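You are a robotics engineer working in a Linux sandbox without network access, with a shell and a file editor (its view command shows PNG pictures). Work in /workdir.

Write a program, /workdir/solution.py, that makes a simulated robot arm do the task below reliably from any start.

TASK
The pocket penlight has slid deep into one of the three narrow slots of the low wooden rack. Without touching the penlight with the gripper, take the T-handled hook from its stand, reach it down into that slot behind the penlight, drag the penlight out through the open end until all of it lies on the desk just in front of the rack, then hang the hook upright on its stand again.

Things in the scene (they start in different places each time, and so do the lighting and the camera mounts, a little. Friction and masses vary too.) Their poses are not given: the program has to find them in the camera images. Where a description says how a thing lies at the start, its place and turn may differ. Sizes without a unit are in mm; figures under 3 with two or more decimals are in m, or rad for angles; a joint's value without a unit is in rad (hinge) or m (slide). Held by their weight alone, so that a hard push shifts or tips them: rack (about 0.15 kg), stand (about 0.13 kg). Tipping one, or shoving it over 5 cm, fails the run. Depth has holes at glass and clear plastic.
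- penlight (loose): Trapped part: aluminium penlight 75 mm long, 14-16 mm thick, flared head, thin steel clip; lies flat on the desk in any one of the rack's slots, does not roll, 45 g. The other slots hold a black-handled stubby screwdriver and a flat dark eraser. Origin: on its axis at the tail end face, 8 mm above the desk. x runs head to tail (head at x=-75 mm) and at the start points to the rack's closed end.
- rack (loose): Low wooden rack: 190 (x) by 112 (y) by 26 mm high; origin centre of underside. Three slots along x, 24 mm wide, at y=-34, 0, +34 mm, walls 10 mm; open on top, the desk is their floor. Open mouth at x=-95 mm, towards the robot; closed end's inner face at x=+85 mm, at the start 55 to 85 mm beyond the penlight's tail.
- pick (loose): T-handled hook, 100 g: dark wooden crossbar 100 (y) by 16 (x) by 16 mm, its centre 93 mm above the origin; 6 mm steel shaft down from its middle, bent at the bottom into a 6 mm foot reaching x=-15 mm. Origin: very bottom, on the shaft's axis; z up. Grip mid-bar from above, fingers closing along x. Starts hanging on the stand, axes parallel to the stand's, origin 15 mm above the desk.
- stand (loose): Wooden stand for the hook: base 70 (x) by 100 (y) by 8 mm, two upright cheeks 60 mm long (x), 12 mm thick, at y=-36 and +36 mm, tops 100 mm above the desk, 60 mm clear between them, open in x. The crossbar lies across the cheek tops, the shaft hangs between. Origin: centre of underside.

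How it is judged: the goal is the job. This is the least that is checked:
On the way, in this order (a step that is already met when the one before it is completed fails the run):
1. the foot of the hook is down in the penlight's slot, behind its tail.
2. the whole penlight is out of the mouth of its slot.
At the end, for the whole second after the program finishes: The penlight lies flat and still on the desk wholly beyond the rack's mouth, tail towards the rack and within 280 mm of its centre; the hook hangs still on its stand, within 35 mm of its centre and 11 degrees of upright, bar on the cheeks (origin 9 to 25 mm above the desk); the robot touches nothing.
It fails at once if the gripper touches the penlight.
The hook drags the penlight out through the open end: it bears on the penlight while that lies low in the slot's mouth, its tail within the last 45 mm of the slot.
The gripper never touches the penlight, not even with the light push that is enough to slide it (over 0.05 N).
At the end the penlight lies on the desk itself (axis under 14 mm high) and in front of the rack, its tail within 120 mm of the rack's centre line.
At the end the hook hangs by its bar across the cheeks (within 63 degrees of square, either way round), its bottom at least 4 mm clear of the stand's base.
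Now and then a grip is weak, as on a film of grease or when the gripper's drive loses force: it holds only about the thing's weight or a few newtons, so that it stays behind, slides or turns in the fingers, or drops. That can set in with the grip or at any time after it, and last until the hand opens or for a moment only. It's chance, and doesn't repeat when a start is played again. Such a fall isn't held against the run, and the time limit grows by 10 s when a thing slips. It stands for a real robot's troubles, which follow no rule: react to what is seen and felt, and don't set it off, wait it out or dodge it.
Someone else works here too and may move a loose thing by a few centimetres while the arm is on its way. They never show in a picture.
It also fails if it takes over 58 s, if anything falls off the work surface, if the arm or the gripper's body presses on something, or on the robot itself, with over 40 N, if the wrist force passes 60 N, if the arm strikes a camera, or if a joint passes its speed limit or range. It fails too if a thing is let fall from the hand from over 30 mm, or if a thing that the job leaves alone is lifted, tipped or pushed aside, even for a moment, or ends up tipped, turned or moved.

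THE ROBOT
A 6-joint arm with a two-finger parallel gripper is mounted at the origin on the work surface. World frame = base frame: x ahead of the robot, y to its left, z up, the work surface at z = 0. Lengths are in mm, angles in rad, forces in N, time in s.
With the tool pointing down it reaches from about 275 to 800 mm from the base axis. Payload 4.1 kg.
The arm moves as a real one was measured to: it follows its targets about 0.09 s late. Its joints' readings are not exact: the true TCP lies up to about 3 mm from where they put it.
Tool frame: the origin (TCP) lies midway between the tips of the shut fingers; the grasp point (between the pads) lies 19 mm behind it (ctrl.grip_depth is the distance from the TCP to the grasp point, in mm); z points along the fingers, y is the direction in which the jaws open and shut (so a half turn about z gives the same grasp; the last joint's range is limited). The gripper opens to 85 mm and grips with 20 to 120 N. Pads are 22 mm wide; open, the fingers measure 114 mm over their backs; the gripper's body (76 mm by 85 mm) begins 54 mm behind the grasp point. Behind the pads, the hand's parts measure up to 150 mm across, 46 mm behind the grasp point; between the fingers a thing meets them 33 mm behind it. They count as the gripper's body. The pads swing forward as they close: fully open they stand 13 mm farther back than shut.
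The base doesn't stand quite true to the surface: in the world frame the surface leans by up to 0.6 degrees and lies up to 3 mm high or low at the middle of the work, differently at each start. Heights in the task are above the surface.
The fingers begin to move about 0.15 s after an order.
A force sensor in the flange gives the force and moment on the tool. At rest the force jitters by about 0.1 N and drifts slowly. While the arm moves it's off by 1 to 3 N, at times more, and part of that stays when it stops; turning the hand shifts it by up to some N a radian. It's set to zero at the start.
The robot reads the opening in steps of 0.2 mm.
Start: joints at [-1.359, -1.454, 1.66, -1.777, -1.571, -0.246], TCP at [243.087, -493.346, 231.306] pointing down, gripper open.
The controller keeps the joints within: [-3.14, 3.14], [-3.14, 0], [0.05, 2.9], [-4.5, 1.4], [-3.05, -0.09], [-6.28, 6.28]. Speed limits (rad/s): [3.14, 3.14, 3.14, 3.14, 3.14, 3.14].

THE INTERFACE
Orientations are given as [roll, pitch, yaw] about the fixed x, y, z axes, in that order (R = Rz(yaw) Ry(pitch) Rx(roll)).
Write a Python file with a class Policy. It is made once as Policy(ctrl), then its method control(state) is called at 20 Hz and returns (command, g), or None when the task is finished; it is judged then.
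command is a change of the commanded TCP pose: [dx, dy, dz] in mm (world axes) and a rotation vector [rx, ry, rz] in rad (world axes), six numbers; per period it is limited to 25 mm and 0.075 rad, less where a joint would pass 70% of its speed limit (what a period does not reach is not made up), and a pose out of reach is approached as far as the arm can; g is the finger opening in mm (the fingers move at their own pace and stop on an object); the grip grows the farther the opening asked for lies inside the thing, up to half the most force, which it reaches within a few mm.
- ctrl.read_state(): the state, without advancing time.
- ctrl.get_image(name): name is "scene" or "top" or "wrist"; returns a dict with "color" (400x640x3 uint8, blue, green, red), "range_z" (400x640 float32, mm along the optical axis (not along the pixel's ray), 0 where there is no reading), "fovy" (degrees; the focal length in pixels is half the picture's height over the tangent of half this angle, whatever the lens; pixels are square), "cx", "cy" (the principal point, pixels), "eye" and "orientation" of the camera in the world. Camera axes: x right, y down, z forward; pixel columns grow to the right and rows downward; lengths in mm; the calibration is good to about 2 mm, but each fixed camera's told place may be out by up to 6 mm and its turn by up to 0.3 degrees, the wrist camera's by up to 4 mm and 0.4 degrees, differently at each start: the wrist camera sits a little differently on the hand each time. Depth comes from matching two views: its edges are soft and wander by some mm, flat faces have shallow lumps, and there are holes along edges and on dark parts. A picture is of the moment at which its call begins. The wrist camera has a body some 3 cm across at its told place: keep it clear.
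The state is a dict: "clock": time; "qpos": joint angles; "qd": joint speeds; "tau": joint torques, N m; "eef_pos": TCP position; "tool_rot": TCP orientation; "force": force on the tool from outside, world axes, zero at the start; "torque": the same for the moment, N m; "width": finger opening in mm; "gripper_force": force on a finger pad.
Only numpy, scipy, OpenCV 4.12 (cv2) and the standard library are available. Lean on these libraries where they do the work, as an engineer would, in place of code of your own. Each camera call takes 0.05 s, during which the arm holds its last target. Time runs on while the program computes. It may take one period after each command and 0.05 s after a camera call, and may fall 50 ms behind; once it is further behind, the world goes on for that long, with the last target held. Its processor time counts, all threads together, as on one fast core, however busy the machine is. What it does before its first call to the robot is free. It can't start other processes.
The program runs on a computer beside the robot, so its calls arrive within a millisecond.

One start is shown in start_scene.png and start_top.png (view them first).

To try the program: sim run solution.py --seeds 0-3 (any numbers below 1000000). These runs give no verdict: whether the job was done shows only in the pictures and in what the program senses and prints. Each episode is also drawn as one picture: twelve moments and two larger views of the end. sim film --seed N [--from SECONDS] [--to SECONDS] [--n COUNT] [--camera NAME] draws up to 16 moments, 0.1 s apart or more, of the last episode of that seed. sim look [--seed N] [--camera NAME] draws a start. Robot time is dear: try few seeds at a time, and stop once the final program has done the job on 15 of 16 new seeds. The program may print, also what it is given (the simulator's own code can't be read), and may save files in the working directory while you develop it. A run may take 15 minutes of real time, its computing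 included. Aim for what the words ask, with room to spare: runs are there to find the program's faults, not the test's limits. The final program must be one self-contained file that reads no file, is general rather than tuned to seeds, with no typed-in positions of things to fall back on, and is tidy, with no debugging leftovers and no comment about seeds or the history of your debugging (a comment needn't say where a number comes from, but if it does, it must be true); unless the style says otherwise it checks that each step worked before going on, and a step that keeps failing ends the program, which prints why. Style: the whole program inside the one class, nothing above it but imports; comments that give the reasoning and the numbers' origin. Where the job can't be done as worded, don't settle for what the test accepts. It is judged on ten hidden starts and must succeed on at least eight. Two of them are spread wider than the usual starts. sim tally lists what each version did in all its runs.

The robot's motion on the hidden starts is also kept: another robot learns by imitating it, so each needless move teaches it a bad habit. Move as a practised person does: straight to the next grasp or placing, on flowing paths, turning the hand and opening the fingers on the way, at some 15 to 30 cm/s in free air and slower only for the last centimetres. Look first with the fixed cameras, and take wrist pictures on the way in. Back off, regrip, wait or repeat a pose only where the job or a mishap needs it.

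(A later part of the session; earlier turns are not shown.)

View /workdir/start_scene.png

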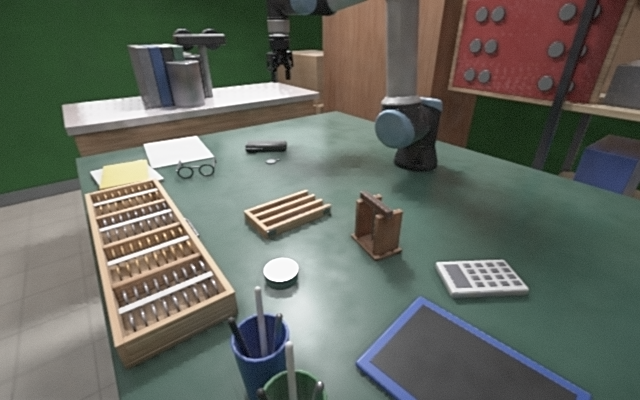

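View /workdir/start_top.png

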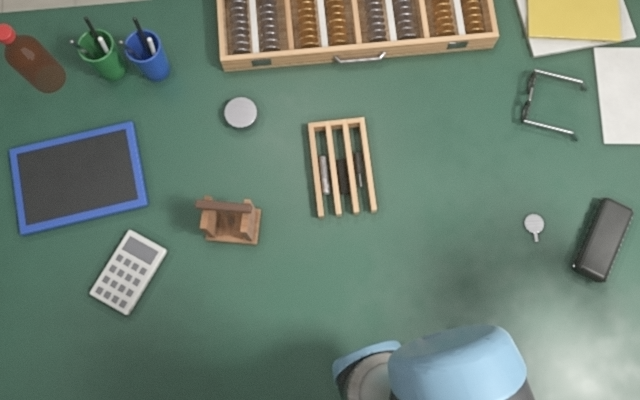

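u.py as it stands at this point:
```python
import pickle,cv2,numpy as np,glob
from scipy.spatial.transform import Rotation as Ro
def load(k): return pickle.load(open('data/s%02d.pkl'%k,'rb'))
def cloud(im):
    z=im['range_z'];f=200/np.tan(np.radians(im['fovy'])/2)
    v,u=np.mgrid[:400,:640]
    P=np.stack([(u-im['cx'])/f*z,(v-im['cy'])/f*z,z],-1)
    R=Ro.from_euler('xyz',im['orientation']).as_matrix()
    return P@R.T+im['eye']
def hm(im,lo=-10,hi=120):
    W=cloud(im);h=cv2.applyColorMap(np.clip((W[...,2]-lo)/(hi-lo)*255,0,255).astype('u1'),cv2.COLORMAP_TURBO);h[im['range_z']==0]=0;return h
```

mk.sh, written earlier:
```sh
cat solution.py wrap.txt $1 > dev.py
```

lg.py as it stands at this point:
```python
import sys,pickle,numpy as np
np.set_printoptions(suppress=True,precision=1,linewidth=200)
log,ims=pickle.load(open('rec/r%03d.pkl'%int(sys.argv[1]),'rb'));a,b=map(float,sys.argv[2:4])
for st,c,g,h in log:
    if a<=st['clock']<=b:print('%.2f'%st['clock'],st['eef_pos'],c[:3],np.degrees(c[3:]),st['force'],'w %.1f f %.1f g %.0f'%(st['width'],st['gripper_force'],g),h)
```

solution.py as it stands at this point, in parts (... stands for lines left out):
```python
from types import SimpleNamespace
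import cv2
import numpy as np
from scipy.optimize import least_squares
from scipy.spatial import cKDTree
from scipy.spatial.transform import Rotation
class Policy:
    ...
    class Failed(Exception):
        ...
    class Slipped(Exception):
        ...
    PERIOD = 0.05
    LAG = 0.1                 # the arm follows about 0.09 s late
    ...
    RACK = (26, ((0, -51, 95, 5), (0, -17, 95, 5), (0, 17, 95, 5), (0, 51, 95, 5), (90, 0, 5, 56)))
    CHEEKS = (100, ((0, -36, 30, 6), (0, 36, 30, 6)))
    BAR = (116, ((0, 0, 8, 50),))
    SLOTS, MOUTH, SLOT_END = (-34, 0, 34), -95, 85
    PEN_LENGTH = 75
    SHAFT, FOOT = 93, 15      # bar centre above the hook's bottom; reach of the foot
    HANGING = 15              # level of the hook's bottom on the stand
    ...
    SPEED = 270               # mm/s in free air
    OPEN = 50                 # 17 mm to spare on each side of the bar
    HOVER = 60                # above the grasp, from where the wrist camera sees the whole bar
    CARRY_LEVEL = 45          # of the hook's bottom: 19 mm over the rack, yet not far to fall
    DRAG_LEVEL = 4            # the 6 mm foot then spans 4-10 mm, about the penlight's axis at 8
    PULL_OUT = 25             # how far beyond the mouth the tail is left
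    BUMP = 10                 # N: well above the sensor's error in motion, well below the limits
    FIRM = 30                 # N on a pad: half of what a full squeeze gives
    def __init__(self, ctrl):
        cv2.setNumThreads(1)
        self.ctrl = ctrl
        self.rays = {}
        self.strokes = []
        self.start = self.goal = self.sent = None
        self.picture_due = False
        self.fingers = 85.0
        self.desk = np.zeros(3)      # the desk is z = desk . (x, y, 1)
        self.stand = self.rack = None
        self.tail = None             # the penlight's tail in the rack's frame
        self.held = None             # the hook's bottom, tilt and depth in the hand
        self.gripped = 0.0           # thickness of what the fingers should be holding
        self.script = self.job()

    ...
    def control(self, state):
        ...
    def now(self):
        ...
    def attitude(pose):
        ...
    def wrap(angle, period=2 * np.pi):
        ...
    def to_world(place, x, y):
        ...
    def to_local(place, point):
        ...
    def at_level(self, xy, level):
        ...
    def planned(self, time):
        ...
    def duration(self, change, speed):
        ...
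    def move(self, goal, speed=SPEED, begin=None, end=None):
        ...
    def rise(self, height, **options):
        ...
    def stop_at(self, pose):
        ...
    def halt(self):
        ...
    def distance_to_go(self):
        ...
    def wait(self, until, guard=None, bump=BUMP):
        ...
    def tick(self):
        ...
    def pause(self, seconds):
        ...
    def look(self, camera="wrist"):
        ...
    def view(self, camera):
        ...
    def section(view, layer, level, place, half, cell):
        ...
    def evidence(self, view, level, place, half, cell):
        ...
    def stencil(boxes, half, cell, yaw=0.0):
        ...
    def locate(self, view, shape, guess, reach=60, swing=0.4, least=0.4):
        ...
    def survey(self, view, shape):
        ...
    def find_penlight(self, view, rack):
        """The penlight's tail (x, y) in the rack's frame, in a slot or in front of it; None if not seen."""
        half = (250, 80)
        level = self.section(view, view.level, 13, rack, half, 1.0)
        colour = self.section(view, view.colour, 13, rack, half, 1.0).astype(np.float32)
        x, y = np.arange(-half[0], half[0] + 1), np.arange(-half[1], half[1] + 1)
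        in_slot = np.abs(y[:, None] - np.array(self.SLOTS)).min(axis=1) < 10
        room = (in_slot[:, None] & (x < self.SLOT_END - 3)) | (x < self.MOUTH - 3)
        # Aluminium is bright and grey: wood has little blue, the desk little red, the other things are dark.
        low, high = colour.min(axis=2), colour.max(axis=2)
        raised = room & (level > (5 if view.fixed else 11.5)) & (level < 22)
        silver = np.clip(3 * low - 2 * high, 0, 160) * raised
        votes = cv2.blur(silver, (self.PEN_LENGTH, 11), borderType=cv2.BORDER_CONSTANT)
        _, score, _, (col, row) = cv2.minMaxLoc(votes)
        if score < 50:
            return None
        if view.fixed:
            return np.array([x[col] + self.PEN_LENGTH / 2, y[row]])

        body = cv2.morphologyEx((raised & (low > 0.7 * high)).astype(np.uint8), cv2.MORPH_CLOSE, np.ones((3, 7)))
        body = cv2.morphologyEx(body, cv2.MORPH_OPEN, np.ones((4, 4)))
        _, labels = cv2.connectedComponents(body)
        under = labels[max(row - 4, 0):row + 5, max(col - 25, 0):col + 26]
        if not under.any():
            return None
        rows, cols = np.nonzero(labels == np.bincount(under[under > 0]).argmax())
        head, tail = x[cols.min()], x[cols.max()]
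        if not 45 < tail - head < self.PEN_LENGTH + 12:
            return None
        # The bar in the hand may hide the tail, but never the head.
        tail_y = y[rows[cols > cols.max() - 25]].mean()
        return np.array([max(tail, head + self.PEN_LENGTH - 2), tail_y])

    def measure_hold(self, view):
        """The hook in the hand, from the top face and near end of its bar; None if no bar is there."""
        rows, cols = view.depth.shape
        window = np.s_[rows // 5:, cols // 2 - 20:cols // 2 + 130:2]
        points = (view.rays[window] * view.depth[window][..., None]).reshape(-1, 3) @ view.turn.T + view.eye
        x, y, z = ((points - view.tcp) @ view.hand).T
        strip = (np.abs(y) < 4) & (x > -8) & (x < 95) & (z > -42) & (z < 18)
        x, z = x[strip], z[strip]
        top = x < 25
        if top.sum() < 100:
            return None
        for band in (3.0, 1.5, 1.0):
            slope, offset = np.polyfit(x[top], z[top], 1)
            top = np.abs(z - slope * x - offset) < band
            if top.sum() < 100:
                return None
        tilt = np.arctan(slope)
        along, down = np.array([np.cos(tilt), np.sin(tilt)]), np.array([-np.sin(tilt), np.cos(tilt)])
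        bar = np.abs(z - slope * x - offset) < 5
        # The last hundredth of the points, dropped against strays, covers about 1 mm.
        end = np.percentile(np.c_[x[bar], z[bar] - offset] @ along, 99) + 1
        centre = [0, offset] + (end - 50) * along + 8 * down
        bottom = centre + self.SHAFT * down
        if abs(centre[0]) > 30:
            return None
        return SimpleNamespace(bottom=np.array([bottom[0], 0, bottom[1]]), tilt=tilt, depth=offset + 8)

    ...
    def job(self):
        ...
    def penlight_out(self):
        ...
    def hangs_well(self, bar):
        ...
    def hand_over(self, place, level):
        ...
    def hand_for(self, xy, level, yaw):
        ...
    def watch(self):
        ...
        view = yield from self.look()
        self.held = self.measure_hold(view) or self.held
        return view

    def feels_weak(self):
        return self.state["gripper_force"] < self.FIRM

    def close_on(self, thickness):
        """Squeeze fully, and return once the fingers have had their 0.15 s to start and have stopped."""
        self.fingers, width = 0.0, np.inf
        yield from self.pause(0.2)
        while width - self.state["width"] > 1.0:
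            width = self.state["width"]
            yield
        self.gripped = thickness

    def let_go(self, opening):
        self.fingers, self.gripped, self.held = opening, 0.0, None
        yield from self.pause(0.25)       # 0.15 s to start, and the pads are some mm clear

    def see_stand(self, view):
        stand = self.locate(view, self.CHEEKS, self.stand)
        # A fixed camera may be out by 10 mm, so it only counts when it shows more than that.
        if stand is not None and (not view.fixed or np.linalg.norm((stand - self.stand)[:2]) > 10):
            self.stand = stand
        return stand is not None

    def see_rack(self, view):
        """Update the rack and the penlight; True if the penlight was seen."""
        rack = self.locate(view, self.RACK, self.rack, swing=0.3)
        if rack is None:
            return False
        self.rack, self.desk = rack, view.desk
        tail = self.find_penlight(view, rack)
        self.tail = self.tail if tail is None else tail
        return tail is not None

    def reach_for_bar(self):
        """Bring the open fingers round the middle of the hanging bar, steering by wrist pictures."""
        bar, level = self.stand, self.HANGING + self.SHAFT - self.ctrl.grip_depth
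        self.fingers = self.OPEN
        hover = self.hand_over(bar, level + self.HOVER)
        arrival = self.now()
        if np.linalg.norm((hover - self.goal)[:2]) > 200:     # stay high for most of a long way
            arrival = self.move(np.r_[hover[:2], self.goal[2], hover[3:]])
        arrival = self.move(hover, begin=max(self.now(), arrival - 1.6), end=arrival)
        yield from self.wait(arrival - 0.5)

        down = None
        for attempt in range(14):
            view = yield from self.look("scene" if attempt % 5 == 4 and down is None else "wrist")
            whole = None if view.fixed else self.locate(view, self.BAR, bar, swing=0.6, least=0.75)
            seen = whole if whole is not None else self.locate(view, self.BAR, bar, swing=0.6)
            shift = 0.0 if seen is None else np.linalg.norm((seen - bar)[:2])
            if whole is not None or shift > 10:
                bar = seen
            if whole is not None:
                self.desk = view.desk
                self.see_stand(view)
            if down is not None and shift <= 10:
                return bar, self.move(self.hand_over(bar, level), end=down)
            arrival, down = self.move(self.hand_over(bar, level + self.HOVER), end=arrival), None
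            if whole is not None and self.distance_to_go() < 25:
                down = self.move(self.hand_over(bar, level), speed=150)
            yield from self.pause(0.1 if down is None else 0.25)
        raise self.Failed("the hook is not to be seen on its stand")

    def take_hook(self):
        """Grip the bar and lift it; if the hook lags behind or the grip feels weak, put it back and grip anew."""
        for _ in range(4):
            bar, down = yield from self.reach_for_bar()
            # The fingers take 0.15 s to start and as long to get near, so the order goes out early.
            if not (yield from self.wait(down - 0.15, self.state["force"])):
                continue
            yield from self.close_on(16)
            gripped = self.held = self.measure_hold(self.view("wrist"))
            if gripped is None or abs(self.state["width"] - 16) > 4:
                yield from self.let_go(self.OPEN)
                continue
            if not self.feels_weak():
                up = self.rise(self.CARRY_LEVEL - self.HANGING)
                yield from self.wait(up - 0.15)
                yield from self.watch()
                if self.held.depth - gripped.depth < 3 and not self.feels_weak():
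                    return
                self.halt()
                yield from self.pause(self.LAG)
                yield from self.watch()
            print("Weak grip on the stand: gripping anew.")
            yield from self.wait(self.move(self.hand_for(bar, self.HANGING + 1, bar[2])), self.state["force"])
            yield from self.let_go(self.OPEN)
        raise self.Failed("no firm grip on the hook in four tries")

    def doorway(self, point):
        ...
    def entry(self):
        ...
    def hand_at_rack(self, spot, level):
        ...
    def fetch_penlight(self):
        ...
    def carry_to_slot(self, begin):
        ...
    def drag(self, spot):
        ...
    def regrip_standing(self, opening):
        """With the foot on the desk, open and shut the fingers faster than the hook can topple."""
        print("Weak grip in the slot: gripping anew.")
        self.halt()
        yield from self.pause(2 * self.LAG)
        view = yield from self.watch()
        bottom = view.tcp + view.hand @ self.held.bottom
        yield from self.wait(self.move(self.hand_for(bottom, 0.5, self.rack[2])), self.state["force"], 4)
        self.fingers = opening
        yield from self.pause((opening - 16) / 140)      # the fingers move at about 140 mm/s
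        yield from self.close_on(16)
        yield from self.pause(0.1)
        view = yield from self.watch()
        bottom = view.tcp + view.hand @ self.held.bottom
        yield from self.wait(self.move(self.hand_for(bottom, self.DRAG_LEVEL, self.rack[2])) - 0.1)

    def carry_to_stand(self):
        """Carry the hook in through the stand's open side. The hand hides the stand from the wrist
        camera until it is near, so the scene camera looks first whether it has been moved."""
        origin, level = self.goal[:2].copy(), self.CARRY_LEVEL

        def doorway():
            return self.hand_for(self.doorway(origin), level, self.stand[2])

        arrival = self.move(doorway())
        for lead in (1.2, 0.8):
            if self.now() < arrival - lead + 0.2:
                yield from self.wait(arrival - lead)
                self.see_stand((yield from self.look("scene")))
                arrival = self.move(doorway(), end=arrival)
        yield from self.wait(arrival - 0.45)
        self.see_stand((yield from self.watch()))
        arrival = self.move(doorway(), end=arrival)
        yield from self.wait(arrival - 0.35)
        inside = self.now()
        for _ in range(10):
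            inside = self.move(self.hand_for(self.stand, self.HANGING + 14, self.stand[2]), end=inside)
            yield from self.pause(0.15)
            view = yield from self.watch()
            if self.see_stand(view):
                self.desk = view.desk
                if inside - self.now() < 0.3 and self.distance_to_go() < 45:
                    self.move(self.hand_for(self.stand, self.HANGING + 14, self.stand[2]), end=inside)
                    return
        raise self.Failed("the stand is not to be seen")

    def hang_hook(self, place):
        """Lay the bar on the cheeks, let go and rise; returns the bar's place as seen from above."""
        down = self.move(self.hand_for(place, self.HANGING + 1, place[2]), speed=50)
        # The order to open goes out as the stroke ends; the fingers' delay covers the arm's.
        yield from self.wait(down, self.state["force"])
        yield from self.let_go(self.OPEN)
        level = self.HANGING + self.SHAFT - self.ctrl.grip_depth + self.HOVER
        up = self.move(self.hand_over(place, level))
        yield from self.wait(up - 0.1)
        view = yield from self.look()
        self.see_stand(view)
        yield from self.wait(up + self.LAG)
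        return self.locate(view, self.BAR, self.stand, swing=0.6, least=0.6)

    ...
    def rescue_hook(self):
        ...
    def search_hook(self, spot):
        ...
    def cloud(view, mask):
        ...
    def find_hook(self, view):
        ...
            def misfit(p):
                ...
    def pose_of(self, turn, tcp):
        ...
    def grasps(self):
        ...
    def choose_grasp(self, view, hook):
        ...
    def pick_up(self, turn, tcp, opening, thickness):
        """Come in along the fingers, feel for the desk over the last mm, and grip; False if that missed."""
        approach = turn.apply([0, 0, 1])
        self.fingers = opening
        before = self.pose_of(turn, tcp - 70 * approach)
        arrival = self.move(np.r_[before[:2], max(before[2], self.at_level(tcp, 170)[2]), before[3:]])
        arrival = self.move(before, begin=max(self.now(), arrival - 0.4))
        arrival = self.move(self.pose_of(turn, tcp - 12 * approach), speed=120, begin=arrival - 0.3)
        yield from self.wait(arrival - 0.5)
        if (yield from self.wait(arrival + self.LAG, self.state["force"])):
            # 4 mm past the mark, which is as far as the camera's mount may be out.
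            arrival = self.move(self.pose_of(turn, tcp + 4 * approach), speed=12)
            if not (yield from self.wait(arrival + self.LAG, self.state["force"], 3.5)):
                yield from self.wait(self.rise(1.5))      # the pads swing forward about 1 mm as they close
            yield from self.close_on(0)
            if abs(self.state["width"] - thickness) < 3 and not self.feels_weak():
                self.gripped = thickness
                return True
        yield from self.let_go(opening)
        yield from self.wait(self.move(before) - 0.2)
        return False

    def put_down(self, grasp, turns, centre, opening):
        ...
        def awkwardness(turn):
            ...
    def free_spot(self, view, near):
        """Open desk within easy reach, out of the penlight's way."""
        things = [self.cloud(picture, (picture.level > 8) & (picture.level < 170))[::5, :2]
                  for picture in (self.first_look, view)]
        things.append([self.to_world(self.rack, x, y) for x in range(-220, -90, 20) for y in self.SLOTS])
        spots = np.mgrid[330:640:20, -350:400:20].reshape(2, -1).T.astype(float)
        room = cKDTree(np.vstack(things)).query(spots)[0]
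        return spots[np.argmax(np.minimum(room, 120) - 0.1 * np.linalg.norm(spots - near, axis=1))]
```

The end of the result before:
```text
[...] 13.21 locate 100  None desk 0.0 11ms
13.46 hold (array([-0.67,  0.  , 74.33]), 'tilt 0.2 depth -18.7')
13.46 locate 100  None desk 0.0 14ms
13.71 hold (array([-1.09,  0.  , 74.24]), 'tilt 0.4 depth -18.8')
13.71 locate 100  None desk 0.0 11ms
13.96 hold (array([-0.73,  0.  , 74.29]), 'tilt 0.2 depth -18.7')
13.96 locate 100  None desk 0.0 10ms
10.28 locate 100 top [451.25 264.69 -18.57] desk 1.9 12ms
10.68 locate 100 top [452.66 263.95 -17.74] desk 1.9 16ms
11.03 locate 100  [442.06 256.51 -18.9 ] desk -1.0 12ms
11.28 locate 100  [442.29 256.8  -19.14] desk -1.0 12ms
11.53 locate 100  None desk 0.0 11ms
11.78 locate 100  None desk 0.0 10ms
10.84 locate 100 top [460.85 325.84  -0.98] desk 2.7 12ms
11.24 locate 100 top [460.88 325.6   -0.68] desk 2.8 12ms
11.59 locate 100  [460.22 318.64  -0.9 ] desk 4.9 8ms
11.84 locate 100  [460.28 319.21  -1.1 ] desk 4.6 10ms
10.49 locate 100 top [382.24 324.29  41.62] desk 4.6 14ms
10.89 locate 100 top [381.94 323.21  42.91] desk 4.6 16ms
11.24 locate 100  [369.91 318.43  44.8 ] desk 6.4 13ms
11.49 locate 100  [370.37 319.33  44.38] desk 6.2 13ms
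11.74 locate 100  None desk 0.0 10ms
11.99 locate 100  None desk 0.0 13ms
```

```bash
cd /workdir; cat > t3.py <<'E'
exec(open('t1.py').read().split('for k in')[0])
import sys
o=[]
for k in map(int,sys.argv[1:]):
    log,ims=pickle.load(open('rec/r%03d.pkl'%k,'rb'));p=Policy(c);row=[]
    for n,c.st,c.im in ims:
        v=p.view(n)
        if n=='top':r0=p.survey(v,p.RACK);continue
        r=p.locate(v,p.RACK,r0) if n=='wrist' else None
        if r is None:continue
        t=p.find_penlight(v,r);print(k,round(v.time,2),t)
        if t is None:continue
        place=np.r_[p.to_world(r,t[0]-35,round(t[1]/34)*34),r[2]]
        col=p.section(v,v.colour,13,place,(55,25),1/3);lv=p.section(v,v.level,13,place,(55,25),1/3)
        a=np.vstack([col,cv2.applyColorMap(np.clip(np.nan_to_num(lv)*8,0,255).astype('u1'),cv2.COLORMAP_TURBO)])
        y=int(75+3*(t[1]-round(t[1]/34)*34))
        for d in (0,151):cv2.circle(a,(165+105,y+d),3,(0,0,255),-1)
        row.append(a)
    row=(row[:3]+row[-3:]+[row[0]*0]*6)[:6];o.append(np.hstack(row))
cv2.imwrite('a.png',np.vstack(o))
E
python3 t3.py 7 4 5 6 >/dev/null
```

View /workdir/a.png

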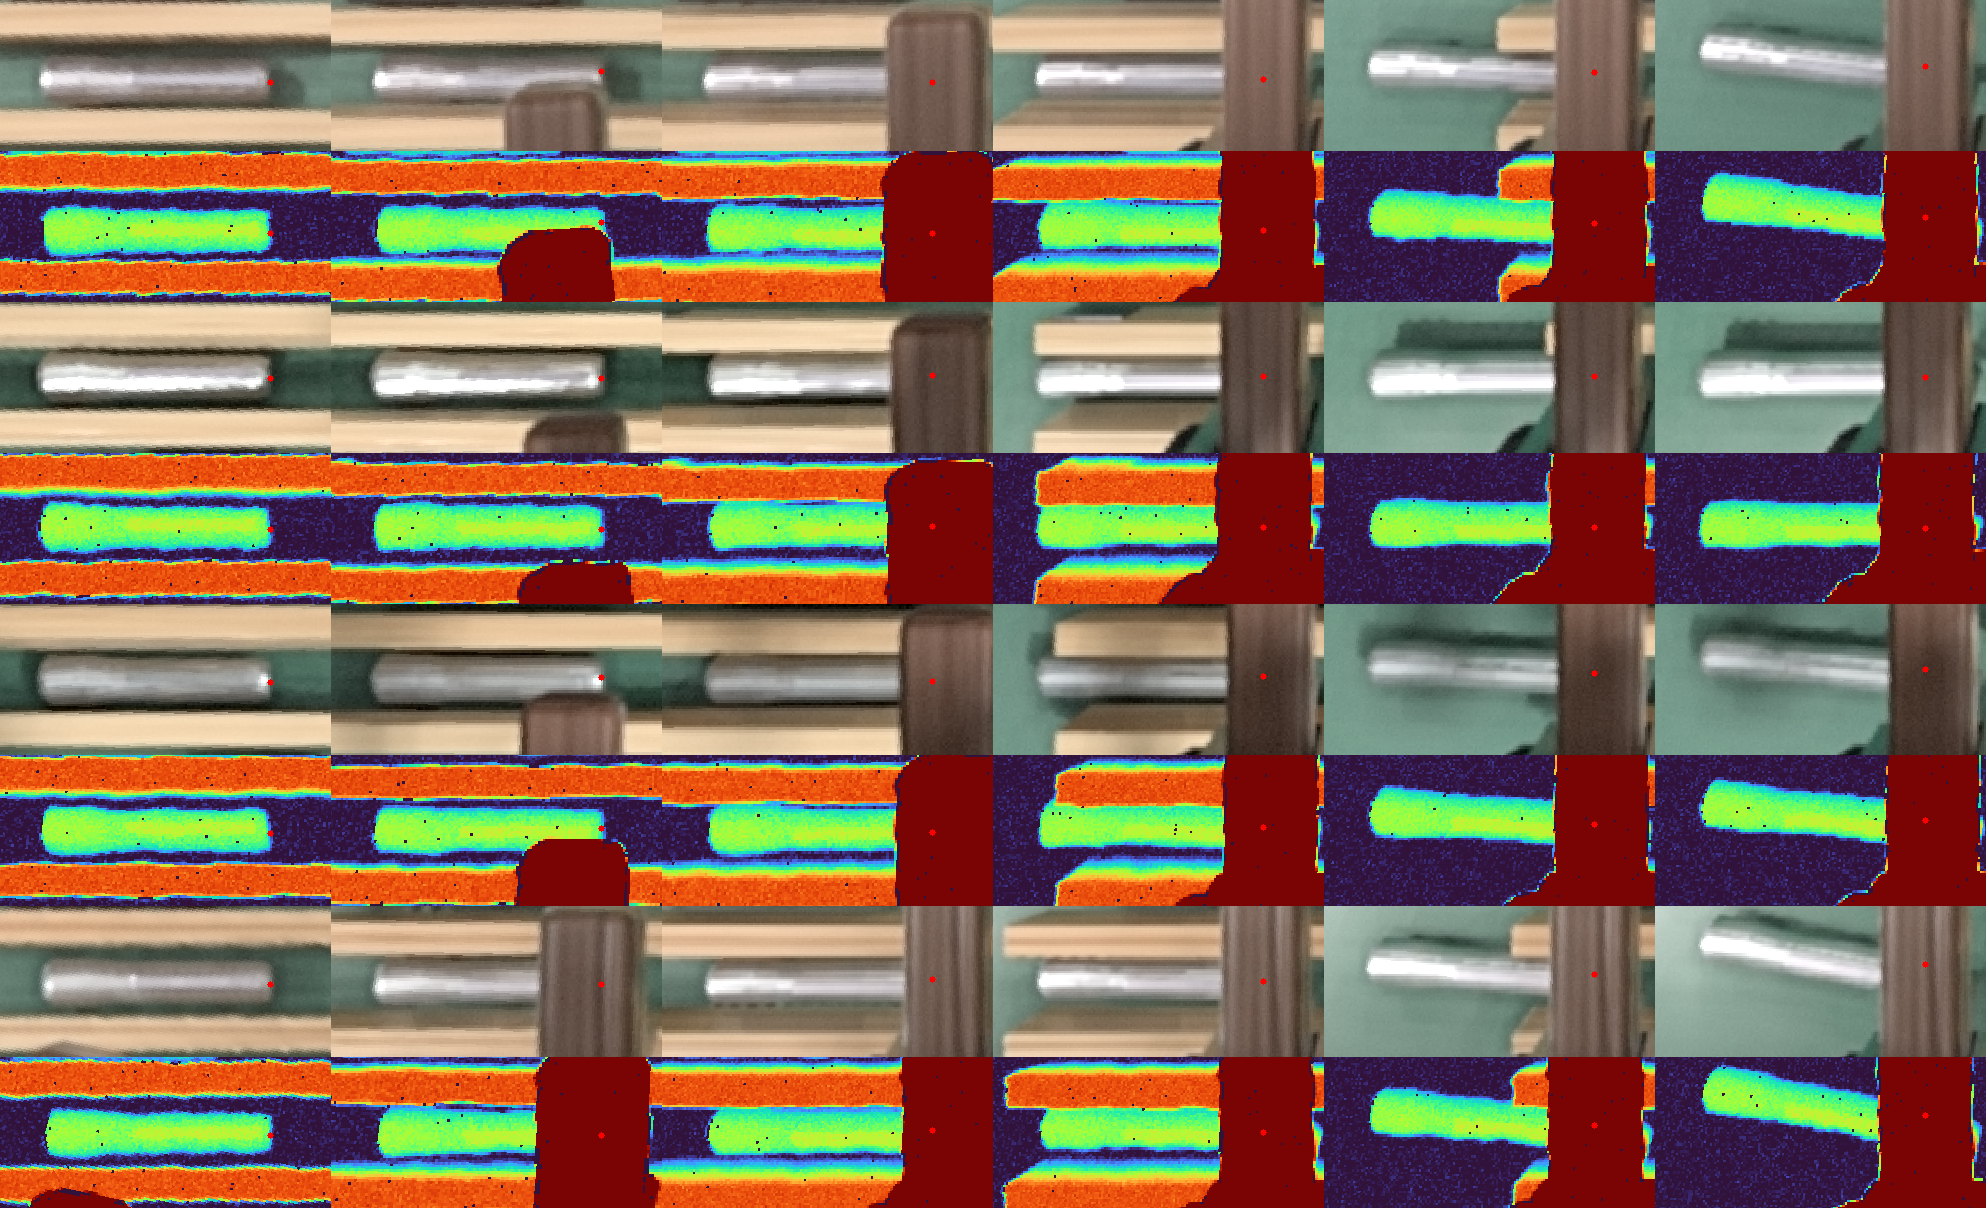

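```bash
cd /workdir; cat > rp.py <<'E'
def rep(a,b):
    s=open('solution.py').read();assert s.count(a)==1,(s.count(a),a);open('solution.py','w').write(s.replace(a,b))
def between(a,b,new):
    s=open('solution.py').read();i=s.index(a);j=s.index(b,i);open('solution.py','w').write(s[:i]+new+s[j:])
E
cat > ed.py <<'E'
from rp import *
between("        rows, cols = np.nonzero(labels ==","    def measure_hold",'''        body = labels == np.bincount(under[under > 0]).argmax()
        widths = body.sum(axis=0)
        head, tail = x[widths > 0][[0, -1]]
        # Longer than the screwdriver's handle; and only a full view may put it in another slot than before.
        moved_over = self.tail is not None and abs(y[row] - self.tail[1]) > 20
        if not (65 if moved_over else 46) < tail - head < self.PEN_LENGTH + 12:
            return None
        # The bar in the hand may hide the tail, but not the head: follow the axis back from there.
        tail = max(tail, head + self.PEN_LENGTH - 2)
        whole = widths >= 0.8 * np.percentile(widths[widths > 0], 70)
        axis = np.polyfit(x[whole], (y @ body)[whole] / widths[whole], 1)
        return np.array([tail, np.polyval(axis, tail - 10)])

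''')
between("        yield from self.wait(arrival - 0.45)\n        self.see_stand","    def hang_hook",'''        yield from self.wait(arrival - 0.45)
        for _ in range(8):
            if self.see_stand((yield from self.watch())):
                break
            self.see_stand((yield from self.look("scene")))
            arrival = self.move(doorway(), end=arrival)
        else:
            raise self.Failed("the stand is not to be seen")
        arrival = self.move(doorway(), end=arrival)
        inside = self.move(self.hand_for(self.stand, self.HANGING + 14, self.stand[2]), begin=arrival - 0.25)
        yield from self.wait(inside - 0.45)
        self.see_stand((yield from self.watch()))
        inside = self.move(self.hand_for(self.stand, self.HANGING + 14, self.stand[2]), end=inside)
        yield from self.wait(inside - 0.2)

''')
between("    def see_stand","    def see_rack",'''    def see_stand(self, view):
        stand = self.locate(view, self.CHEEKS, self.stand)
        if stand is not None and not view.fixed:
            self.stand, self.desk = stand, view.desk
        elif stand is not None and np.linalg.norm((stand - self.stand)[:2] - self.scene_error) > 6:
            self.stand = stand - np.r_[self.scene_error, 0]
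        return stand is not None

    def check_scene_camera(self, view):
        """Note how far the scene camera is out (up to about 15 mm) while the stand's place is well known."""
        stand = self.locate(view, self.CHEEKS, self.stand, reach=16, swing=0.1)
        if stand is not None:
            self.scene_error = (stand - self.stand)[:2]

''')
rep('''        self.held = None             # the hook's''','''        self.scene_error = np.zeros(2)
        self.held = None             # the hook's''')
rep('''                continue
            yield from self.close_on(16)
            gripped''','''                continue
            self.fingers = 0.0
            self.check_scene_camera((yield from self.look("scene")))
            yield from self.close_on(16, 0.1)
            gripped''')
rep('def close_on(self, thickness):','def close_on(self, thickness, delay=0.2):')
rep('''np.inf
        yield from self.pause(0.2)''','''np.inf
        yield from self.pause(delay)''')
rep('''            if whole is not None:
                self.desk = view.desk
''','''            if whole is not None:
                self.desk = view.desk
''')
E
python3 ed.py
cat > drop.txt <<'E'
_W=Policy
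class Policy(_W):
    # test harness: lets go of the hook once, at a delay after the grip that depends on the start
    def control(s,st):
        r=super().control(st)
        if r is None: return r
        if not hasattr(s,'t0') and s.gripped>0:
            s.t0=st['clock']; s.when=WHEN[int(abs(s.rack[1])*7)%len(WHEN)]; print('drop at +',s.when,'t=%.1f'%(s.t0+s.when))
        if hasattr(s,'t0') and 0<=st['clock']-s.t0-s.when<0.25: return r[0],18.0
        return r
E
(cat drop.txt; echo 'WHEN=[1.0,1.3,1.6,5.6,6.0]') > d1.txt; sh mk.sh d1.txt; sim run dev.py --seeds 4-7
```

```text
seed 4: ran (47.45 s, 0.1 s of it while the program computed)
  peaks (forces smoothed over 0.04 s; joint_speed as a share of its limit): {'wrist_N': 9.02, 'joint_speed': 0.33}
  printed:
    drop at + 6.0 t=10.8
    The hook slipped out of the fingers.
    grasp shaft 12.9
    grasp shaft 21.9
    grasp shaft 30.9
    grasp shaft 40.0
    Stopped: the fallen hook could not be put back on its stand
    rec 11 t=46.1 min grip force 0 depth range -18.8 -18.7 | last pen ['9.60 pen [-118.     34.44]']
seed 5: ran (48.91 s, 0.26 s of it while the program computed)
  peaks (forces smoothed over 0.04 s; joint_speed as a share of its limit): {'wrist_N': 16.75, 'joint_speed': 0.33}
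  printed:
    drop at + 1.3 t=5.8
    The hook slipped out of the fingers.
    grasp arm 7.7
    grasp shaft 19.8
    grasp shaft 30.3
    grasp shaft 40.8
    Stopped: the fallen hook could not be put back on its stand
    rec 8 t=47.6 min grip force 0 depth range -19.2 -19.2 | last pen ['40.76 pen None']
seed 6: ran (49.86 s, 0.11 s of it while the program computed)
  peaks (forces smoothed over 0.04 s; joint_speed as a share of its limit): {'wrist_N': 5.05, 'joint_speed': 0.39}
  printed:
    drop at + 1.0 t=5.7
    The hook slipped out of the fingers.
    grasp arm 7.7
    grasp shaft 19.8
    grasp shaft 30.5
    grasp shaft 41.3
    Stopped: the fallen hook could not be put back on its stand
    rec 9 t=48.6 min grip force 0 depth range -19.2 -19.2 | last pen ['41.26 pen [28.  36.3]']
seed 7: ran (53.68 s, 0.13 s of it while the program computed)
  peaks (forces smoothed over 0.04 s; joint_speed as a share of its limit): {'wrist_N': 26.07, 'joint_speed': 0.36}
  printed:
    drop at + 6.0 t=10.9
    The hook slipped out of the fingers.
    grasp shaft 12.8
    grasp arm 21.9
    grasp shaft 34.4
    grasp shaft 45.1
    Stopped: the fallen hook could not be put back on its stand
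    rec 10 t=52.4 min grip force 0 depth range -19.0 -18.8 | last pen ['9.68 pen [-117.     -0.86]']
seed 4 drawn, picture: /workdir/pics/film_25_4.png
seed 5 drawn, picture: /workdir/pics/film_25_5.png
seed 6 drawn, picture: /workdir/pics/film_25_6.png
seed 7 drawn, picture: /workdir/pics/film_25_7.png
4 run
```

```bash
cd /workdir; grep -E "hook|grasp" rec/r008.txt rec/r009.txt rec/r010.txt rec/r011.txt; python3 lg.py 11 16.5 20.5 | awk 'NR%2==0'; cat > wv.py <<'E'
from u import *
import sys
o=[]
for k in sys.argv[1:]:
    log,ims=pickle.load(open('rec/r%03d.pkl'%int(k),'rb'))
    w=[i[2]['color'] for i in ims if i[0]=='wrist' and i[1]['eef_pos'][2]>235 and i[1]['clock']>5]
    o.append(np.hstack((w+[w[0]*0]*3)[:3]))
cv2.imwrite('a.png',np.vstack(o))
E
python3 wv.py 8 9 10 11
```

View /workdir/a.png

```text
rec/r008.txt:7.65 hook (array([569.26,  87.44,   5.62]), [[0.01, 0.0, -1.0], [0.57, 0.82, 0.01], [0.82, -0.57, 0.01]])
rec/r008.txt:7.70 grasp arm [555.59  67.77   1.37  -2.18   0.01   0.01]
rec/r008.txt:19.75 hook (array([ 568.65, -211.1 ,    2.92]), [[0.01, 0.01, -1.0], [0.0, 1.0, 0.01], [1.0, -0.0, 0.01]])
rec/r008.txt:19.81 grasp shaft [ 530.65 -210.92    2.59   -3.14   -0.69   -0.01]
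rec/r008.txt:30.26 hook (array([ 569.86, -214.9 ,    2.96]), [[0.01, 0.01, -1.0], [0.01, 1.0, 0.01], [1.0, -0.01, 0.01]])
rec/r008.txt:30.31 grasp shaft [ 531.86 -214.65    2.77   -0.      0.69    0.01]
rec/r008.txt:40.76 hook (array([ 569.64, -218.12,    2.96]), [[0.02, 0.01, -1.0], [-0.0, 1.0, 0.01], [1.0, -0.0, 0.02]])
rec/r008.txt:40.76 grasp shaft [ 531.65 -218.12    2.23   -3.13   -0.68   -0.01]
rec/r009.txt:7.66 hook (array([449.69, 225.07,  13.39]), [[0.0, 0.01, -1.0], [-0.16, 0.99, 0.01], [0.99, 0.16, 0.0]])
rec/r009.txt:7.66 grasp arm [453.53 201.4    9.26  -1.41   0.01   0.  ]
rec/r009.txt:19.81 hook (array([ 414.05, -150.03,   12.98]), [[-0.01, -0.0, 1.0], [-0.02, -1.0, -0.0], [1.0, -0.02, 0.01]])
rec/r009.txt:19.81 grasp shaft [ 376.06 -149.09   12.77   -0.02    0.69    0.01]
rec/r009.txt:30.51 hook (array([ 410.49, -150.04,   12.8 ]), [[-0.0, -0.0, 1.0], [-0.02, -1.0, -0.0], [1.0, -0.02, 0.0]])
rec/r009.txt:30.51 grasp shaft [ 372.5  -149.17   12.77   -0.02    0.7     0.  ]
rec/r009.txt:41.26 hook (array([ 410.48, -149.94,   12.89]), [[-0.0, -0.0, 1.0], [-0.01, -1.0, -0.0], [1.0, -0.01, 0.0]])
rec/r009.txt:41.26 grasp shaft [ 372.49 -149.38   12.72   -0.01    0.7     0.01]
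rec/r010.txt:12.72 hook (array([552.6 , 276.63,  12.22]), [[0.0, 0.02, -1.0], [-0.77, 0.63, 0.01], [0.63, 0.77, 0.02]])
rec/r010.txt:12.78 grasp shaft [528.57 247.2   11.49  -2.25  -0.68  -0.01]
rec/r010.txt:21.88 hook (array([553.4 , 274.6 ,  12.44]), [[0.01, 0.03, -1.0], [-0.78, 0.63, 0.01], [0.63, 0.78, 0.03]])
rec/r010.txt:21.88 grasp arm [572.15 259.66   8.31  -0.68   0.01   0.03]
rec/r010.txt:34.38 hook (array([372.18, 173.08,  10.63]), [[0.01, 0.02, -1.0], [-0.02, 1.0, 0.02], [1.0, 0.02, 0.01]])
rec/r010.txt:34.38 grasp shaft [334.18 172.46  10.21  -3.11  -0.69  -0.02]
rec/r010.txt:45.13 hook (array([370.19, 172.99,  10.61]), [[0.01, 0.01, -1.0], [-0.01, 1.0, 0.01], [1.0, 0.01, 0.01]])
rec/r010.txt:45.13 grasp shaft [332.19 172.68  10.14  -3.12  -0.69  -0.02]
rec/r011.txt:12.90 hook (array([589.68, 217.74,   7.59]), [[0.0, 0.01, -1.0], [-0.59, 0.81, 0.0], [0.81, 0.59, 0.01]])
rec/r011.txt:12.90 grasp shaft [558.92 195.43   7.35  -2.51  -0.69  -0.  ]
rec/r011.txt:21.90 hook (array([590.48, 215.65,   7.7 ]), [[0.0, 0.01, -1.0], [-0.6, 0.8, 0.0], [0.8, 0.6, 0.01]])
rec/r011.txt:21.90 grasp shaft [559.97 192.99   7.43  -2.5   -0.69  -0.01]
rec/r011.txt:30.95 hook (array([591.95, 213.82,   7.78]), [[0.01, 0.01, -1.0], [-0.6, 0.8, 0.0], [0.8, 0.6, 0.01]])
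rec/r011.txt:30.95 grasp shaft [561.69 190.84   7.41  -2.49  -0.69  -0.01]
rec/r011.txt:40.00 hook (array([593.38, 212.29,   7.71]), [[0.0, 0.01, -1.0], [-0.61, 0.79, 0.0], [0.79, 0.61, 0.01]])
rec/r011.txt:40.00 grasp shaft [563.39 188.95   7.5   -2.48  -0.69  -0.01]
16.55 [565.1 199.9  16.5] [564.9 199.8  16.3] [-143.9  -39.7   -0.2] [ 0.8  3.9 -0.3] w 29.9 f 0.0 g 30 False
16.65 [565.  199.8  16.3] [564.6 199.5  15.8] [-143.9  -39.7   -0.2] [ 1.2  4.2 -0.4] w 29.9 f 0.0 g 30 False
16.75 [564.7 199.6  16. ] [564.2 199.2  15.1] [-143.9  -39.7   -0.2] [ 1.  4. -0.] w 29.9 f 0.0 g 30 False
16.85 [564.3 199.3  15.3] [563.6 198.8  14.3] [-143.9  -39.7   -0.2] [ 1.2  4.  -0.1] w 29.9 f 0.0 g 30 False
16.95 [563.8 198.9  14.5] [563.  198.3  13.3] [-143.9  -39.7   -0.2] [1.  4.1 0.2] w 29.9 f 0.0 g 30 False
17.05 [563.1 198.5  13.6] [562.3 197.9  12.4] [-143.9  -39.7   -0.2] [1.5 4.5 0.3] w 29.9 f 0.0 g 30 False
17.15 [562.5 198.   12.7] [561.7 197.4  11.5] [-143.9  -39.7   -0.2] [1.2 4.4 0.3] w 29.9 f 0.0 g 30 False
17.25 [561.9 197.6  11.8] [561.1 197.   10.6] [-143.9  -39.7   -0.2] [1.8 3.8 0.2] w 29.9 f 0.0 g 30 False
17.35 [561.3 197.1  10.8] [560.5 196.5   9.7] [-143.9  -39.7   -0.2] [1.5 4.7 0.4] w 29.9 f 0.0 g 30 False
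17.45 [560.7 196.7   9.9] [559.9 196.1   8.7] [-143.9  -39.7   -0.2] [2.1 4.7 0.1] w 29.9 f 0.0 g 30 False
17.55 [560.  196.2   9. ] [559.2 195.7   7.8] [-143.9  -39.7   -0.2] [2.3 4.8 0. ] w 29.9 f 0.0 g 30 False
17.65 [559.4 195.8   8.1] [559.4 195.8   8.2] [-143.9  -39.7   -0.2] [3.6 6.  2.1] w 29.9 f 1.2 g 30 False
17.75 [559.4 195.8   8.2] [559.4 195.8   9.1] [-143.9  -39.7   -0.2] [2.8 5.1 0.9] w 29.9 f 0.3 g 30 False
17.85 [559.4 195.8   8.9] [559.4 195.8   9.6] [-143.9  -39.7   -0.2] [2.  5.  0.3] w 29.9 f 0.0 g 30 False
17.95 [559.4 195.8   9.5] [559.4 195.8   9.6] [-143.9  -39.7   -0.2] [2.1 4.8 0.3] w 29.9 f 0.0 g 0 False
18.05 [559.4 195.8   9.6] [559.4 195.8   9.6] [-143.9  -39.7   -0.2] [2.  4.7 0.4] w 29.9 f 0.0 g 0 False
18.15 [559.4 195.8   9.6] [559.4 195.8   9.6] [-143.9  -39.7   -0.2] [2.2 4.7 0.2] w 16.7 f 0.0 g 0 False
18.25 [559.4 195.8   9.6] [559.4 195.8   9.6] [-143.9  -39.7   -0.2] [2.  4.3 0.8] w 2.7 f 62.1 g 0 False
18.35 [559.4 195.8   9.6] [559.4 195.8   9.6] [-143.9  -39.7   -0.2] [2.2 4.5 0.5] w 2.7 f 58.8 g 30 False
18.45 [559.4 195.8   9.6] [559.4 195.8   9.6] [-143.9  -39.7   -0.2] [1.7 4.7 0.6] w 2.7 f 58.8 g 30 False
18.55 [559.4 195.8   9.6] [559.5 195.9   9.7] [-143.9  -39.7   -0.2] [2.2 4.4 0. ] w 16.0 f 0.0 g 30 False
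18.65 [559.5 195.9   9.8] [562.  197.7  13.3] [-143.9  -39.7   -0.2] [ 1.7  4.1 -0.1] w 29.6 f 0.0 g 30 False
18.75 [561.1 197.1  12.2] [569.4 203.   23.9] [-143.9  -39.7   -0.2] [ 0.7  3.9 -0.4] w 29.9 f 0.0 g 30 False
18.85 [567.1 201.3  20.8] [580.  210.6  39.2] [-143.9  -39.7   -0.2] [ 1.1  3.6 -2.1] w 29.9 f 0.0 g 30 False
18.95 [577.  208.4  34.7] [589.5 217.4  52.9] [-143.9  -39.7   -0.2] [ 2.   3.7 -0.5] w 29.9 f 0.0 g 30 False
19.05 [587.  215.5  49. ] [594.4 221.   60. ] [-143.9  -39.7   -0.2] [2.1 4.7 0.3] w 29.9 f 0.0 g 30 False
19.15 [593.3 220.   58.2] [595.2 221.6  63.2] [-143.9  -39.7   -0.2] [2.6 5.  0.8] w 29.9 f 0.0 g 30 False
19.25 [595.1 221.4  62.3] [595.2 221.6  70. ] [-143.9  -39.7   -0.2] [ 1.6  4.7 -0.6] w 29.9 f 0.0 g 30 False
19.35 [595.1 221.6  67.9] [595.2 221.6  83.5] [-143.9  -39.7   -0.2] [ 1.5  4.6 -0.4] w 29.9 f 0.0 g 30 False
19.45 [595.1 221.6  79.4] [595.2 221.6 103.7] [-143.9  -39.7   -0.2] [ 0.7  5.  -1.5] w 29.9 f 0.0 g 30 False
19.55 [595.1 221.6  97.7] [595.2 221.9 128.8] [-143.7  -39.6   -0.2] [ 1.7  4.8 -1.4] w 29.9 f 0.0 g 30 False
19.65 [595.3 221.8 121.4] [595.1 222.9 155.7] [-142.8  -39.    -0.2] [ 1.9  4.2 -0.9] w 29.9 f 0.0 g 30 False
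19.75 [595.4 222.5 147.8] [595.  224.8 182.6] [-141.2  -37.7   -0.2] [ 1.3  4.2 -0.7] w 29.9 f 0.0 g 30 False
19.85 [595.3 224.1 174.7] [594.7 227.7 207.6] [-138.7  -35.9   -0.2] [ 1.1  3.1 -0.7] w 29.9 f 0.0 g 30 False
19.95 [595.1 226.8 200.3] [594.4 231.2 227.7] [-135.7  -33.7   -0.2] [ 1.7  4.2 -0.7] w 29.9 f 0.0 g 30 False
20.05 [594.7 230.2 221.9] [594.  235.1 241. ] [-132.4  -31.3   -0.2] [2.  3.6 0.9] w 29.9 f 0.0 g 30 False
20.15 [594.3 234.1 237.4] [593.7 238.9 247.8] [-129.1  -28.8   -0.1] [1.3 4.8 1.4] w 29.9 f 0.0 g 30 False
20.25 [594. 238. 246.] [593.4 242.8 249.6] [-125.8  -26.4   -0.1] [1.  4.1 0.9] w 29.9 f 0.0 g 30 False
20.35 [593.6 241.8 249.3] [593.  246.7 249.7] [-122.5  -24.    -0.1] [0.3 3.9 0.8] w 29.9 f 0.0 g 30 False
20.45 [593.2 245.7 249.8] [592.7 250.5 249.7] [-119.2  -21.5   -0.1] [1.3 4.  0.6] w 29.9 f 0.0 g 30 False
```

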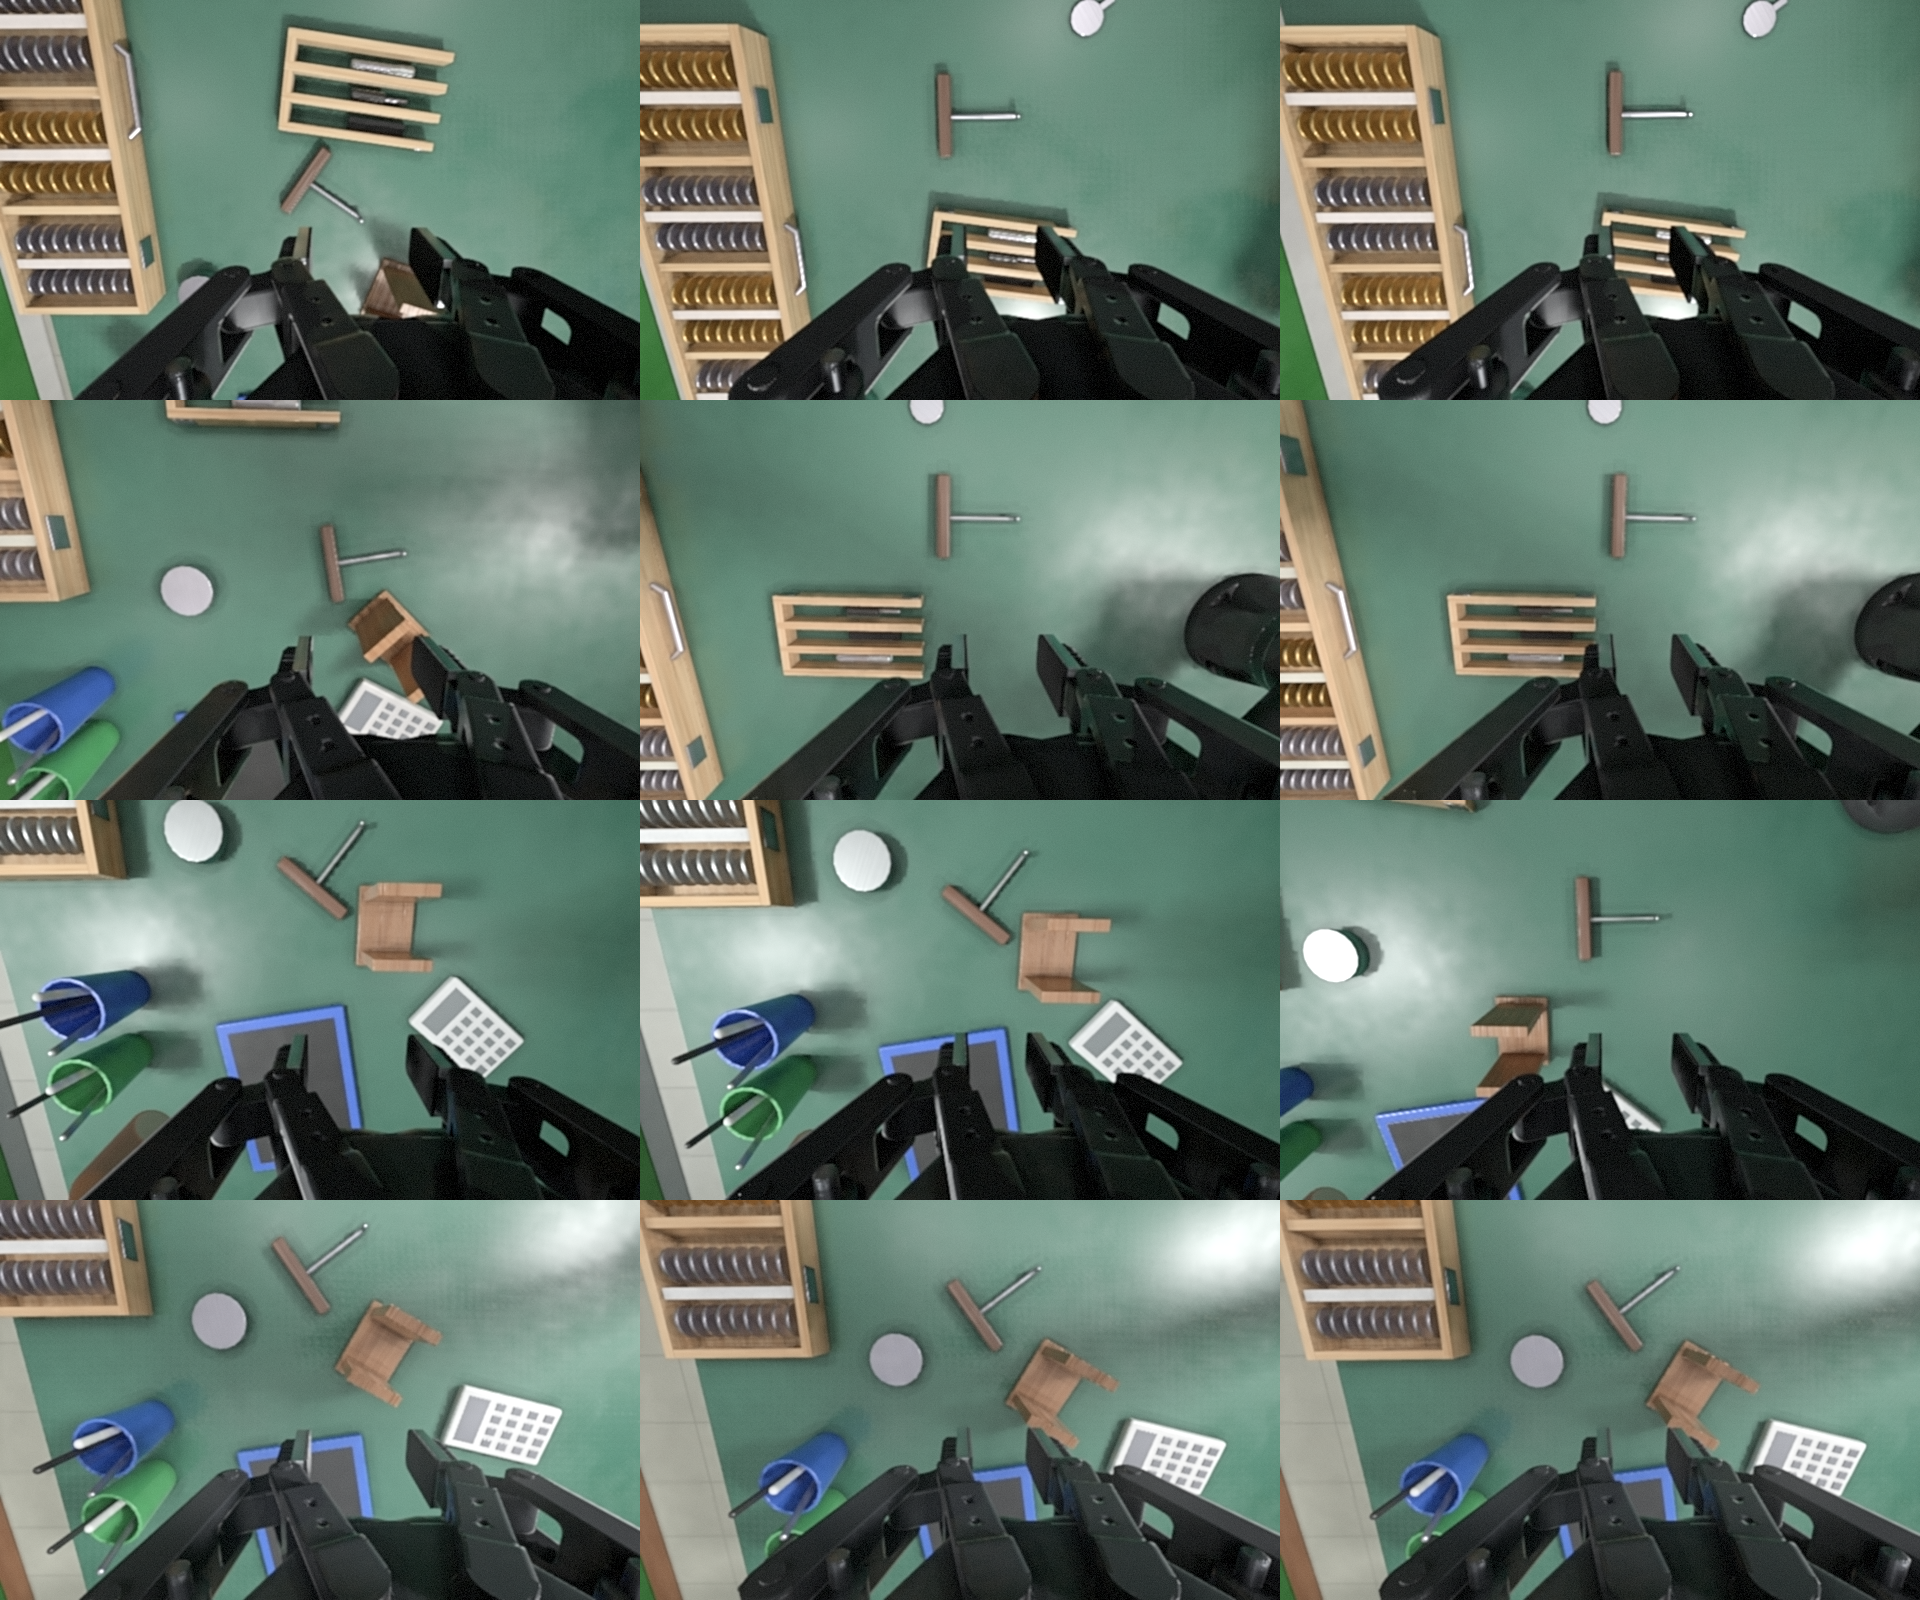

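```bash
cd /workdir; python3 - <<'E'
import pickle
for k in (8,9,10,11):
    log,_=pickle.load(open('rec/r%03d.pkl'%k,'rb'))
    print(k,[(round(a[0]['clock'],1),round(a[0]['width'],1)) for a,b in zip(log,log[1:]) if a[2]==0 and b[2]>0])
E
cat > ed.py <<'E'
from rp import *
rep('''            if abs(self.state["width"] - thickness) < 3 and not self.feels_weak():
                self.gripped = thickness
''','''            # The round shaft sinks up to about 4 mm into the two pads.
            if -4.8 < self.state["width"] - thickness < 3 and not self.feels_weak():
                self.gripped = self.state["width"]
''')
rep("np.minimum(room, 120) - 0.1 *","np.minimum(room, 100) - 0.12 *")
E
python3 ed.py; sh mk.sh d1.txt; sim run dev.py --seeds 4-6
```

```text
8 [(6.3, 12.1), (17.5, 14.5), (26.0, 2.7), (36.5, 2.7), (46.8, 2.7)]
9 [(6.2, 12.1), (17.6, 14.3), (26.3, 2.7), (37.0, 2.7), (47.8, 2.7)]
10 [(11.4, 12.1), (18.5, 2.7), (32.1, 14.5), (40.8, 2.9), (51.6, 2.9)]
11 [(11.2, 12.1), (18.2, 2.7), (27.3, 2.7), (36.4, 2.7), (45.4, 2.7)]
seed 4: ran (31.07 s, 0.27 s of it while the program computed)
  peaks (forces smoothed over 0.04 s; joint_speed as a share of its limit): {'wrist_N': 9.07, 'joint_speed': 0.33}
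  printed:
    drop at + 6.0 t=10.8
    The hook slipped out of the fingers.
    grasp shaft 13.0
    rec 12 t=29.8 min grip force 0 depth range -18.8 -18.7 | last pen ['9.57 pen [-117.     32.16]']
seed 5: ran (37.32 s, 0.12 s of it while the program computed)
  peaks (forces smoothed over 0.04 s; joint_speed as a share of its limit): {'wrist_N': 8.02, 'joint_speed': 0.33}
  printed:
    drop at + 1.3 t=5.8
    The hook slipped out of the fingers.
    grasp shaft 7.6
    rec 13 t=36.0 min grip force 0 depth range -19.2 -19.1 | last pen ['32.10 pen [-108.    -30.17]']
seed 6: ran (44.95 s, 0.25 s of it while the program computed)
  peaks (forces smoothed over 0.04 s; joint_speed as a share of its limit): {'wrist_N': 4.1, 'joint_speed': 0.41}
  printed:
    drop at + 1.0 t=5.8
    The hook slipped out of the fingers.
    grasp shaft 7.8
    The penlight is not out: trying again.
    The penlight is not out: trying again.
    rec 14 t=43.6 min grip force 0 depth range -19.3 -19.2 | last pen ['39.90 pen [-108.     30.62]']
seed 4 drawn, picture: /workdir/pics/film_28_4.png
seed 5 drawn, picture: /workdir/pics/film_28_5.png
seed 6 drawn, picture: /workdir/pics/film_28_6.png
3 run
```

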